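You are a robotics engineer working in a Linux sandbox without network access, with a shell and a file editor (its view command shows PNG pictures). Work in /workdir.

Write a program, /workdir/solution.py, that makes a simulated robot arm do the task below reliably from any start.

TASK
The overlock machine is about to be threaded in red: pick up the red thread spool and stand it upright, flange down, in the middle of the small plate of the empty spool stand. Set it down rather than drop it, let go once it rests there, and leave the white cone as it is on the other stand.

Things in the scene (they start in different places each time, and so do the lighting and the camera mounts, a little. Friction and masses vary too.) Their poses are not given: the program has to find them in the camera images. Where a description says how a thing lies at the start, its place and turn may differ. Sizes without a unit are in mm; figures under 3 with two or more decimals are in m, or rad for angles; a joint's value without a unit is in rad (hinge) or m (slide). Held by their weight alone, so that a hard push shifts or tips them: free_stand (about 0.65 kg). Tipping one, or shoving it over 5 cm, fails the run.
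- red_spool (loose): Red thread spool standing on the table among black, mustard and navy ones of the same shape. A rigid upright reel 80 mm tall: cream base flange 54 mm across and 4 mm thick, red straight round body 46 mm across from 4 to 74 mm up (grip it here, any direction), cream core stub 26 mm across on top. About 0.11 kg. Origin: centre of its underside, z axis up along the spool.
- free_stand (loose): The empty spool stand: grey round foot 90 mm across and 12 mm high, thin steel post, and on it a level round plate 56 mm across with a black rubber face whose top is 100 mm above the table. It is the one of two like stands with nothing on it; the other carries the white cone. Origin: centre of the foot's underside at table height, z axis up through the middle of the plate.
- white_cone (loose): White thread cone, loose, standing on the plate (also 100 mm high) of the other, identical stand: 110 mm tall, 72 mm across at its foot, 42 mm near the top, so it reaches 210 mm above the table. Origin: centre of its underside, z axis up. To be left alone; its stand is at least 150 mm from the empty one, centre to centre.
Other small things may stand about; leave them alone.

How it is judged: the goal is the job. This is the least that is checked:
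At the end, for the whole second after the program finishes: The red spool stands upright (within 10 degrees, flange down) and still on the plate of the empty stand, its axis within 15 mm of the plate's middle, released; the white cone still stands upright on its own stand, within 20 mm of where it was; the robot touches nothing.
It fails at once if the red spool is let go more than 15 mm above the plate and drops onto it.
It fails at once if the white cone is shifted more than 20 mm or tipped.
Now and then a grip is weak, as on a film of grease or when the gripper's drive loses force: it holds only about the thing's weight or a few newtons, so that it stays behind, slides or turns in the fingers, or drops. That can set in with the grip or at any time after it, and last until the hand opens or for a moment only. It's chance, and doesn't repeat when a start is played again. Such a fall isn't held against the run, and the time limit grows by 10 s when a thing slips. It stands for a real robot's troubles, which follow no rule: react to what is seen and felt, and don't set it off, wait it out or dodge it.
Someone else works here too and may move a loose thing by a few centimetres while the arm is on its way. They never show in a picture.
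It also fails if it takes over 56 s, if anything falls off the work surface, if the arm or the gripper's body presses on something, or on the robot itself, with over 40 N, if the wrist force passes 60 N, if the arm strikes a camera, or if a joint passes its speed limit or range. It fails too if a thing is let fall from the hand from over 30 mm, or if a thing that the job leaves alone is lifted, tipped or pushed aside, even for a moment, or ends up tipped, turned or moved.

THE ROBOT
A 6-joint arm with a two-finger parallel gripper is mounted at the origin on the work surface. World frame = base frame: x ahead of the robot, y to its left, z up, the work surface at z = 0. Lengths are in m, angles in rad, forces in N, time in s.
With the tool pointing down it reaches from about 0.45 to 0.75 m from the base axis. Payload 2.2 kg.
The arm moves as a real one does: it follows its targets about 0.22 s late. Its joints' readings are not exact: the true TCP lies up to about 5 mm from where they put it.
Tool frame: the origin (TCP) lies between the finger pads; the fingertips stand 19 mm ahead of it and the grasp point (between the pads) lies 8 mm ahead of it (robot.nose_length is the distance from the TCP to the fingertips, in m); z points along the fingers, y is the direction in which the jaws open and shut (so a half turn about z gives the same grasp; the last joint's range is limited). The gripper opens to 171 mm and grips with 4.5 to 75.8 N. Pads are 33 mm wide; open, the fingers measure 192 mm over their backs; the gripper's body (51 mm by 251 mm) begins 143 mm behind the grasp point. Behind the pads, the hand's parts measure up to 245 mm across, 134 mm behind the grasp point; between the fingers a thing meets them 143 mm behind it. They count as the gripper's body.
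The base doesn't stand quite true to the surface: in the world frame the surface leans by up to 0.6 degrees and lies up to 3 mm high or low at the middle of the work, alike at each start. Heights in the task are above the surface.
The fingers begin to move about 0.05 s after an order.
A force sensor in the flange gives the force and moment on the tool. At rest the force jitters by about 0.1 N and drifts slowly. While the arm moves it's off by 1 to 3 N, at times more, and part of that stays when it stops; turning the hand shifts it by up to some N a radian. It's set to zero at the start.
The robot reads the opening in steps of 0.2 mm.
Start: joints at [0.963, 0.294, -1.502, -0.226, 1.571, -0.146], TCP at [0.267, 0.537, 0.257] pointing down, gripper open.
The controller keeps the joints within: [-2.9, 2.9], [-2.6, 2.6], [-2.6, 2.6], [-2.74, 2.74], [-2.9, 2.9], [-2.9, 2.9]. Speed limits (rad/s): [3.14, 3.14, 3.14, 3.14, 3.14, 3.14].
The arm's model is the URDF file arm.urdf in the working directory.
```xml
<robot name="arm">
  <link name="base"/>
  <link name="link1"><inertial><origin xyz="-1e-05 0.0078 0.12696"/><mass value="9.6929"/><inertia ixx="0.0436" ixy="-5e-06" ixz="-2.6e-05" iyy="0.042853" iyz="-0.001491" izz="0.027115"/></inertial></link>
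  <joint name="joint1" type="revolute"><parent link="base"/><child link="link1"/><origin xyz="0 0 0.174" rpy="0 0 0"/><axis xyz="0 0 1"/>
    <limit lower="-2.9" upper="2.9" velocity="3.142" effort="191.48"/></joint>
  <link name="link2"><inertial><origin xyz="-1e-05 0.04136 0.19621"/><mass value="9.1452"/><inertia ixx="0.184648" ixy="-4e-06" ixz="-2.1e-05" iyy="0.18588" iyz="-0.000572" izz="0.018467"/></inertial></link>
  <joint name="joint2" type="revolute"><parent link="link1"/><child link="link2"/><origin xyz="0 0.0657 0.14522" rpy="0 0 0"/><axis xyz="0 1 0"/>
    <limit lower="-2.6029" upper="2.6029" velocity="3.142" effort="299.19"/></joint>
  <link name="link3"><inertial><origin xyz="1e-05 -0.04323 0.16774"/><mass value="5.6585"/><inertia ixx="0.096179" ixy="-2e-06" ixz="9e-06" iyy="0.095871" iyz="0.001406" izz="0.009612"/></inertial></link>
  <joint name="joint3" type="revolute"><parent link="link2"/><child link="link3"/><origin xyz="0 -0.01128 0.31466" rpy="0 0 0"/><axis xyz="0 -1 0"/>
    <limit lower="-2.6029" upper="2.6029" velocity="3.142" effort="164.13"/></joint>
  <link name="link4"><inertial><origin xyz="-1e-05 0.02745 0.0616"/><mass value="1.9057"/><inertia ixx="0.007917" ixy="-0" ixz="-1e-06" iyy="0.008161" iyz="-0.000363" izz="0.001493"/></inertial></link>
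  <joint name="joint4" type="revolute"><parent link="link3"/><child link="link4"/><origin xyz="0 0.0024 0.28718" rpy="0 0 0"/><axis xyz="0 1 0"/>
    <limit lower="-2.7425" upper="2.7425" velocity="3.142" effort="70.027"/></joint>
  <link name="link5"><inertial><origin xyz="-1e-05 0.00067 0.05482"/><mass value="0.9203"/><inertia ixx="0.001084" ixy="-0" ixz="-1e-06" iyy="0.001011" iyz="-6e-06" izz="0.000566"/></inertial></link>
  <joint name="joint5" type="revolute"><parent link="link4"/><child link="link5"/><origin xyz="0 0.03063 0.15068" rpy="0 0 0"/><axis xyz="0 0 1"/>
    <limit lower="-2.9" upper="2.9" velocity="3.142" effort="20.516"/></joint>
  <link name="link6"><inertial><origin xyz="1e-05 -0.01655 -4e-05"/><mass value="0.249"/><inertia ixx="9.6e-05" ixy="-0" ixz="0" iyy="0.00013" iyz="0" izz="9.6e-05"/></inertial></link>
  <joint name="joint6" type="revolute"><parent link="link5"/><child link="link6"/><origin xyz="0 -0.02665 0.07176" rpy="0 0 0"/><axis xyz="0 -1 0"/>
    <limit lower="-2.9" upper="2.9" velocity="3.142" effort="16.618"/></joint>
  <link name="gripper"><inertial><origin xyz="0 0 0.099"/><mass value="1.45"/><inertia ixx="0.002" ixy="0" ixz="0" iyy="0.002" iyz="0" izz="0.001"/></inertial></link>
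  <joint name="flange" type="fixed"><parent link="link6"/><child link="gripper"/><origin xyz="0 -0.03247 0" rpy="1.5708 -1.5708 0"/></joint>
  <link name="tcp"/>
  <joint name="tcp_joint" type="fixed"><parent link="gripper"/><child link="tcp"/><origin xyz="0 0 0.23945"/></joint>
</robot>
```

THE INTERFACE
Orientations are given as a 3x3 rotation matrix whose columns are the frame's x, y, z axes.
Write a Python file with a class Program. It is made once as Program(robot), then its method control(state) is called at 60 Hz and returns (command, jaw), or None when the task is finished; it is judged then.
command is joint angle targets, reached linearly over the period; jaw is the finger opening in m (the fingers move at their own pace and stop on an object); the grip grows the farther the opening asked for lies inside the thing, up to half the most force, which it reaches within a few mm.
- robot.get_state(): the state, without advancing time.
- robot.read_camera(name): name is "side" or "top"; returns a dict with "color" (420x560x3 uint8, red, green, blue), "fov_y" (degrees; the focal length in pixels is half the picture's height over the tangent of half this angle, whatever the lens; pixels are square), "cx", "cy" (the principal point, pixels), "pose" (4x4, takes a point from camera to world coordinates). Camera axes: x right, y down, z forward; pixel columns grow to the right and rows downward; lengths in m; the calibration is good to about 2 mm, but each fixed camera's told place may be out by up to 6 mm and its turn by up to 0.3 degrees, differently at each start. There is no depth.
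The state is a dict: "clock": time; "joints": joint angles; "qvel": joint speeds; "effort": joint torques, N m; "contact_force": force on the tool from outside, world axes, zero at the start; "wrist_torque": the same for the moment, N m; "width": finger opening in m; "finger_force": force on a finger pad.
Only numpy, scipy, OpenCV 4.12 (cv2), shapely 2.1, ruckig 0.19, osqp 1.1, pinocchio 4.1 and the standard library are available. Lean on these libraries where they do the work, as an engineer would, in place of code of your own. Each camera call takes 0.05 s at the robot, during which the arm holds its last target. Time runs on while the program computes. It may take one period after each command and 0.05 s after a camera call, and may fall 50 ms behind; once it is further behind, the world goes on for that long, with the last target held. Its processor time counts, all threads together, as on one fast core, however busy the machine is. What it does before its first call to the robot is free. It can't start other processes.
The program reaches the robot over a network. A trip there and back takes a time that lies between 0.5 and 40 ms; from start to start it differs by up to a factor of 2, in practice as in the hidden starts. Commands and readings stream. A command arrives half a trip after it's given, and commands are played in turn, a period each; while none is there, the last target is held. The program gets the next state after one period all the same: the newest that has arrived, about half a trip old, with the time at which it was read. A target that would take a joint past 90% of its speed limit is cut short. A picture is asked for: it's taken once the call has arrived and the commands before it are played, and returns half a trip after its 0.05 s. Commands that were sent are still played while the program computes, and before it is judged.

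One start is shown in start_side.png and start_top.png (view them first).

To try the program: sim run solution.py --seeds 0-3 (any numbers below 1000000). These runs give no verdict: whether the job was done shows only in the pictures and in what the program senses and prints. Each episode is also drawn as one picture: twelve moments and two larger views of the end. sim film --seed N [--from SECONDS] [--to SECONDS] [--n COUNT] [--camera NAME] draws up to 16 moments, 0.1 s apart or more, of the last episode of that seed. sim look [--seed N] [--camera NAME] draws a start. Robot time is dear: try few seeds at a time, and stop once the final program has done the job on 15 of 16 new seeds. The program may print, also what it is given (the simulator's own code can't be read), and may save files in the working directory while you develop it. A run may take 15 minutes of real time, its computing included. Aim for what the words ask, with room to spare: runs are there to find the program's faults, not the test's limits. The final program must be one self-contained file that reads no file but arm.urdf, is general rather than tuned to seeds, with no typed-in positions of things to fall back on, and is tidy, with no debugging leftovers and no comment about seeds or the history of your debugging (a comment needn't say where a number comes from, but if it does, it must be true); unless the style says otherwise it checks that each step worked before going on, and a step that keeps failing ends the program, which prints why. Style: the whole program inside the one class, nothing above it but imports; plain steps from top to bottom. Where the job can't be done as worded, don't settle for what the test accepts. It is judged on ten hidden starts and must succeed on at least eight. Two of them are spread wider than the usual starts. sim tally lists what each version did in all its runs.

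View /workdir/start_side.png

View /workdir/start_top.png

```bash
cd /workdir; ls -la; cat arm.urdf | head -50; sim --help; sim run --help; sim look --help; nproc
```

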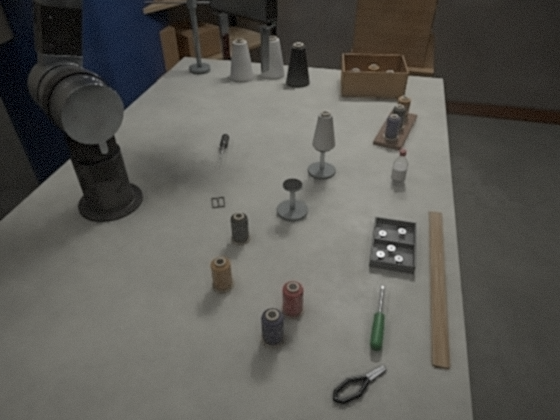

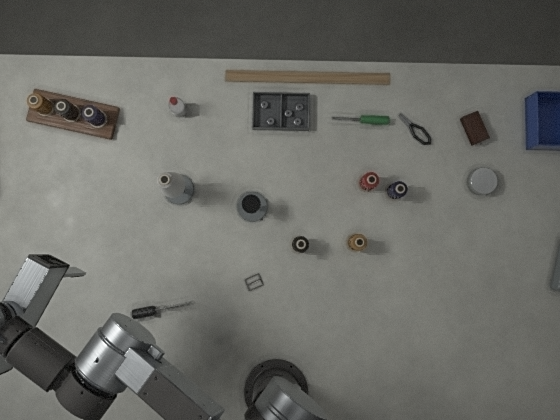

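```text
total 616
drwxr-xr-x  3 agent agent   4096 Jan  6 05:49 .
drwxr-xr-x 23 root  root    4096 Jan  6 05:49 ..
-rw-r--r--  1 agent agent   3069 Jan  1  1970 arm.urdf
drwxr-xr-x  2 agent agent   4096 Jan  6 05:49 pics
-rw-r--r--  1 agent agent 310293 Jan  1  1970 start_side.png
-rw-r--r--  1 agent agent 300223 Jan  1  1970 start_top.png
<robot name="arm">
  <link name="base"/>
  <link name="link1"><inertial><origin xyz="-1e-05 0.0078 0.12696"/><mass value="9.6929"/><inertia ixx="0.0436" ixy="-5e-06" ixz="-2.6e-05" iyy="0.042853" iyz="-0.001491" izz="0.027115"/></inertial></link>
  <joint name="joint1" type="revolute"><parent link="base"/><child link="link1"/><origin xyz="0 0 0.174" rpy="0 0 0"/><axis xyz="0 0 1"/>
    <limit lower="-2.9" upper="2.9" velocity="3.142" effort="191.48"/></joint>
  <link name="link2"><inertial><origin xyz="-1e-05 0.04136 0.19621"/><mass value="9.1452"/><inertia ixx="0.184648" ixy="-4e-06" ixz="-2.1e-05" iyy="0.18588" iyz="-0.000572" izz="0.018467"/></inertial></link>
  <joint name="joint2" type="revolute"><parent link="link1"/><child link="link2"/><origin xyz="0 0.0657 0.14522" rpy="0 0 0"/><axis xyz="0 1 0"/>
    <limit lower="-2.6029" upper="2.6029" velocity="3.142" effort="299.19"/></joint>
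  <link name="link3"><inertial><origin xyz="1e-05 -0.04323 0.16774"/><mass value="5.6585"/><inertia ixx="0.096179" ixy="-2e-06" ixz="9e-06" iyy="0.095871" iyz="0.001406" izz="0.009612"/></inertial></link>
  <joint name="joint3" type="revolute"><parent link="link2"/><child link="link3"/><origin xyz="0 -0.01128 0.31466" rpy="0 0 0"/><axis xyz="0 -1 0"/>
    <limit lower="-2.6029" upper="2.6029" velocity="3.142" effort="164.13"/></joint>
  <link name="link4"><inertial><origin xyz="-1e-05 0.02745 0.0616"/><mass value="1.9057"/><inertia ixx="0.007917" ixy="-0" ixz="-1e-06" iyy="0.008161" iyz="-0.000363" izz="0.001493"/></inertial></link>
  <joint name="joint4" type="revolute"><parent link="link3"/><child link="link4"/><origin xyz="0 0.0024 0.28718" rpy="0 0 0"/><axis xyz="0 1 0"/>
    <limit lower="-2.7425" upper="2.7425" velocity="3.142" effort="70.027"/></joint>
  <link name="link5"><inertial><origin xyz="-1e-05 0.00067 0.05482"/><mass value="0.9203"/><inertia ixx="0.001084" ixy="-0" ixz="-1e-06" iyy="0.001011" iyz="-6e-06" izz="0.000566"/></inertial></link>
  <joint name="joint5" type="revolute"><parent link="link4"/><child link="link5"/><origin xyz="0 0.03063 0.15068" rpy="0 0 0"/><axis xyz="0 0 1"/>
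    <limit lower="-2.9" upper="2.9" velocity="3.142" effort="20.516"/></joint>
  <link name="link6"><inertial><origin xyz="1e-05 -0.01655 -4e-05"/><mass value="0.249"/><inertia ixx="9.6e-05" ixy="-0" ixz="0" iyy="0.00013" iyz="0" izz="9.6e-05"/></inertial></link>
  <joint name="joint6" type="revolute"><parent link="link5"/><child link="link6"/><origin xyz="0 -0.02665 0.07176" rpy="0 0 0"/><axis xyz="0 -1 0"/>
    <limit lower="-2.9" upper="2.9" velocity="3.142" effort="16.618"/></joint>
  <link name="gripper"><inertial><origin xyz="0 0 0.099"/><mass value="1.45"/><inertia ixx="0.002" ixy="0" ixz="0" iyy="0.002" iyz="0" izz="0.001"/></inertial></link>
  <joint name="flange" type="fixed"><parent link="link6"/><child link="gripper"/><origin xyz="0 -0.03247 0" rpy="1.5708 -1.5708 0"/></joint>
  <link name="tcp"/>
  <joint name="tcp_joint" type="fixed"><parent link="gripper"/><child link="tcp"/><origin xyz="0 0 0.23945"/></joint>
</robot>usage: sim [-h] {run,look,film,tally} ...

positional arguments:
  {run,look,film,tally}

options:
  -h, --help            show this help message and exit
usage: sim run [-h] [--seeds SEEDS] [--film] program

positional arguments:
  program

options:
  -h, --help     show this help message and exit
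  --seeds SEEDS
  --film
usage: sim look [-h] [--seed SEED] [--camera CAMERA]

options:
  -h, --help       show this help message and exit
  --seed SEED
  --camera CAMERA
4
```

```bash
cd /workdir; for s in 1 2; do sim look --seed $s; done; sim look --seed 3 --camera top; ls -la pics; sim tally; python3 -c "import cv2,pinocchio,ruckig;print(1)"; python3 -c "import matplotlib"
```

```text
picture: /workdir/pics/look_1.png
picture: /workdir/pics/look_2.png
picture: /workdir/pics/look_3.png
total 920
drwxr-xr-x 2 agent agent   4096 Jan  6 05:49 .
drwxr-xr-x 3 agent agent   4096 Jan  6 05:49 ..
-rw-r--r-- 1 agent agent 311537 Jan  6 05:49 look_1.png
-rw-r--r-- 1 agent agent 312222 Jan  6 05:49 look_2.png
-rw-r--r-- 1 agent agent 300959 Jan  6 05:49 look_3.png
no runs yet
1
Traceback (most recent call last):
  File "<string>", line 1, in <module>
    import matplotlib
ModuleNotFoundError: No module named 'matplotlib'
```

```bash
cd /workdir; mkdir -p dev data; cat > dev/capture.py <<'E'
import numpy as np, pickle, os, glob
class Program:
    def __init__(s, robot):
        s.r=robot
    def control(s, st):
        d={n:[s.r.read_camera(n) for _ in range(3)] for n in ("top","side")}
        d["state"]=st
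        k=len(glob.glob("/workdir/data/cap_*.pkl"))
        pickle.dump(d,open("/workdir/data/cap_%d_%d.pkl"%(k,os.getpid()),"wb"))
        np.set_printoptions(precision=4,suppress=True)
        for n in ("top","side"):
            print({a:b for a,b in d[n][0].items() if a!="color"})
        print(st, [a for a in dir(s.r) if a[0]!='_'], s.r.nose_length)
        return None
E
time sim run dev/capture.py --seeds 0-11 | cut -c1-300 | head -80; ls data pics
```

```text
seed 0: ran (1.71 s)
  peaks (forces smoothed over 0.04 s; joint_speed as a share of its limit): {'wrist_N': 0.12, 'joint_speed': 0.0}
  printed:
    {'fov_y': 44.38681512834027, 'cx': 277.44101001308985, 'cy': 207.5446314624042, 'pose': array([[-0.0074, -0.9954,  0.0955,  0.3962],
           [-1.    ,  0.0069, -0.005 , -0.0009],
           [ 0.0044, -0.0955, -0.9954,  1.5303],
           [ 0.    ,  0.    ,  0.    ,  1.    ]])}
    {'fov_y': 51.04193458687503, 'cx': 277.0761036900322, 'cy': 211.00115360307313, 'pose': array([[ 0.9741,  0.1509, -0.1681,  0.7265],
           [ 0.2257, -0.6163,  0.7545, -0.8638],
           [ 0.0102, -0.7729, -0.6344,  0.8082],
           [ 0.    ,  0.    ,  0.    ,  1.    ]])}
    {'clock': 0.0, 'joints': array([ 0.9626,  0.2943, -1.5125, -0.2204,  1.5708, -0.1463]), 'qvel': array([-0.0015, -0.0007, -0.0014, -0.0011, -0.0031, -0.0002]), 'effort': array([  0.2698, -46.0838,  27.9543,  -6.3056,  -0.0252,   0.0046]), 'contact_force': array([0., 0., 0.]), 'wrist_torque': arra
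seed 1: ran (1.72 s)
  peaks (forces smoothed over 0.04 s; joint_speed as a share of its limit): {'wrist_N': 0.12, 'joint_speed': 0.0}
  printed:
    {'fov_y': 44.38681512834027, 'cx': 277.44101001308985, 'cy': 207.5446314624042, 'pose': array([[-0.0201, -0.9945,  0.1028,  0.3786],
           [-0.9998,  0.0201, -0.0015,  0.0097],
           [-0.0006, -0.1028, -0.9947,  1.5512],
           [ 0.    ,  0.    ,  0.    ,  1.    ]])}
    {'fov_y': 51.04193458687503, 'cx': 277.0761036900322, 'cy': 211.00115360307313, 'pose': array([[ 0.979 ,  0.1165, -0.1675,  0.7261],
           [ 0.2031, -0.6338,  0.7463, -0.8495],
           [-0.0193, -0.7647, -0.6441,  0.8226],
           [ 0.    ,  0.    ,  0.    ,  1.    ]])}
    {'clock': 0.0, 'joints': array([ 0.9626,  0.2943, -1.5125, -0.2204,  1.5708, -0.1463]), 'qvel': array([-0.0029,  0.0003, -0.0011, -0.0004,  0.0009,  0.0015]), 'effort': array([  0.2723, -46.0987,  27.9599,  -6.3039,  -0.0126,   0.0106]), 'contact_force': array([0., 0., 0.]), 'wrist_torque': arra
seed 2: ran (1.74 s)
  peaks (forces smoothed over 0.04 s; joint_speed as a share of its limit): {'wrist_N': 0.12, 'joint_speed': 0.0}
  printed:
    {'fov_y': 44.38681512834027, 'cx': 277.44101001308985, 'cy': 207.5446314624042, 'pose': array([[ 0.0145, -0.9949,  0.1002,  0.39  ],
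           [-0.9996, -0.0168, -0.0225,  0.0267],
           [ 0.024 , -0.0999, -0.9947,  1.5565],
           [ 0.    ,  0.    ,  0.    ,  1.    ]])}
    {'fov_y': 51.04193458687503, 'cx': 277.0761036900322, 'cy': 211.00115360307313, 'pose': array([[ 0.9757,  0.1564, -0.1537,  0.7223],
           [ 0.2188, -0.6476,  0.7299, -0.8455],
           [ 0.0146, -0.7457, -0.6661,  0.8443],
           [ 0.    ,  0.    ,  0.    ,  1.    ]])}
    {'clock': 0.0, 'joints': array([ 0.9626,  0.2943, -1.5125, -0.2204,  1.5708, -0.1463]), 'qvel': array([-0.0032, -0.001 ,  0.0019,  0.0004, -0.0001, -0.0017]), 'effort': array([  0.2699, -46.1087,  27.9538,  -6.3058,  -0.0241,  -0.0081]), 'contact_force': array([0., 0., 0.]), 'wrist_torque': arra
seed 3: ran (1.78 s)
  peaks (forces smoothed over 0.04 s; joint_speed as a share of its limit): {'wrist_N': 0.12, 'joint_speed': 0.0}
  printed:
    {'fov_y': 44.38681512834027, 'cx': 277.44101001308985, 'cy': 207.5446314624042, 'pose': array([[ 0.0234, -0.9969,  0.0756,  0.4031],
           [-0.9997, -0.0231,  0.0042,  0.0099],
           [-0.0024, -0.0757, -0.9971,  1.5575],
           [ 0.    ,  0.    ,  0.    ,  1.    ]])}
    {'fov_y': 51.04193458687503, 'cx': 277.0761036900322, 'cy': 211.00115360307313, 'pose': array([[ 0.9747,  0.1508, -0.1649,  0.7061],
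           [ 0.2233, -0.6254,  0.7477, -0.84  ],
           [ 0.0096, -0.7656, -0.6432,  0.8088],
           [ 0.    ,  0.    ,  0.    ,  1.    ]])}
    {'clock': 0.0, 'joints': array([ 0.9626,  0.2943, -1.5125, -0.2204,  1.5708, -0.1463]), 'qvel': array([-0.0035,  0.0009,  0.0008,  0.0008, -0.0018, -0.0013]), 'effort': array([  0.2604, -46.1255,  27.9513,  -6.2931,  -0.0188,  -0.0016]), 'contact_force': array([0., 0., 0.]), 'wrist_torque': arra
seed 4: ran (1.77 s)
  peaks (forces smoothed over 0.04 s; joint_speed as a share of its limit): {'wrist_N': 0.12, 'joint_speed': 0.0}
  printed:
    {'fov_y': 44.38681512834027, 'cx': 277.44101001308985, 'cy': 207.5446314624042, 'pose': array([[ 0.0121, -0.9944,  0.1053,  0.3797],
           [-0.9999, -0.0111,  0.0093, -0.0034],
           [-0.0081, -0.1054, -0.9944,  1.5547],
           [ 0.    ,  0.    ,  0.    ,  1.    ]])}
    {'fov_y': 51.04193458687503, 'cx': 277.0761036900322, 'cy': 211.00115360307313, 'pose': array([[ 0.9642,  0.1723, -0.2018,  0.7416],
           [ 0.2653, -0.6144,  0.743 , -0.8765],
           [ 0.0041, -0.7699, -0.6381,  0.8373],
           [ 0.    ,  0.    ,  0.    ,  1.    ]])}
    {'clock': 0.0, 'joints': array([ 0.9626,  0.2943, -1.5125, -0.2204,  1.5708, -0.1463]), 'qvel': array([-0.0027,  0.0004,  0.    , -0.0012, -0.0023,  0.0002]), 'effort': array([  0.2679, -46.1175,  27.9512,  -6.3013,  -0.0343,  -0.0062]), 'contact_force': array([0., 0., 0.]), 'wrist_torque': arra
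seed 5: ran (1.7 s)
  peaks (forces smoothed over 0.04 s; joint_speed as a share of its limit): {'wrist_N': 0.12, 'joint_speed': 0.0}
  printed:
    {'fov_y': 44.38681512834027, 'cx': 277.44101001308985, 'cy': 207.5446314624042, 'pose': array([[-0.0162, -0.9956,  0.0918,  0.3886],
           [-0.9997,  0.0147, -0.0178,  0.0215],
           [ 0.0164, -0.092 , -0.9956,  1.5423],
           [ 0.    ,  0.    ,  0.    ,  1.    ]])}
    {'fov_y': 51.04193458687503, 'cx': 277.0761036900322, 'cy': 211.00115360307313, 'pose': array([[ 0.9797,  0.1149, -0.1641,  0.7091],
           [ 0.1997, -0.6256,  0.7542, -0.8527],
           [-0.016 , -0.7717, -0.6358,  0.828 ],
           [ 0.    ,  0.    ,  0.    ,  1.    ]])}
    {'clock': 0.0, 'joints': array([ 0.9626,  0.2943, -1.5125, -0.2204,  1.5708, -0.1463]), 'qvel': array([-0.002 ,  0.0021, -0.0004, -0.0021, -0.0007, -0.0003]), 'effort': array([  0.269 , -46.1383,  27.9399,  -6.2961,  -0.0373,   0.0053]), 'contact_force': array([0., 0., 0.]), 'wrist_torque': arra
seed 6: ran (1.72 s)
  peaks (forces smoothed over 0.04 s; joint_speed as a share of its limit): {'wrist_N': 0.12, 'joint_speed': 0.0}
  printed:
    {'fov_y': 44.38681512834027, 'cx': 277.44101001308985, 'cy': 207.5446314624042, 'pose': array([[ 0.0127, -0.9965,  0.083 ,  0.4158],
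           [-0.9999, -0.0132, -0.0053, -0.0044],
           [ 0.0064, -0.083 , -0.9965,  1.5449],
           [ 0.    ,  0.    ,  0.    ,  1.    ]])}
    {'fov_y': 51.04193458687503, 'cx': 277.0761036900322, 'cy': 211.00115360307313, 'pose': array([[ 0.9664,  0.1819, -0.1819,  0.7267],
data:
cap_0_1137.pkl
cap_10_3475.pkl
cap_11_3530.pkl
cap_1_1140.pkl
cap_2_1139.pkl
cap_3_1141.pkl
cap_4_2293.pkl
cap_5_2287.pkl
cap_6_2335.pkl
cap_7_2338.pkl
cap_8_3472.pkl
cap_9_3516.pkl

pics:
look_1.png
look_2.png
look_3.png

real	0m17.485s
user	0m0.047s
sys	0m0.009s
```

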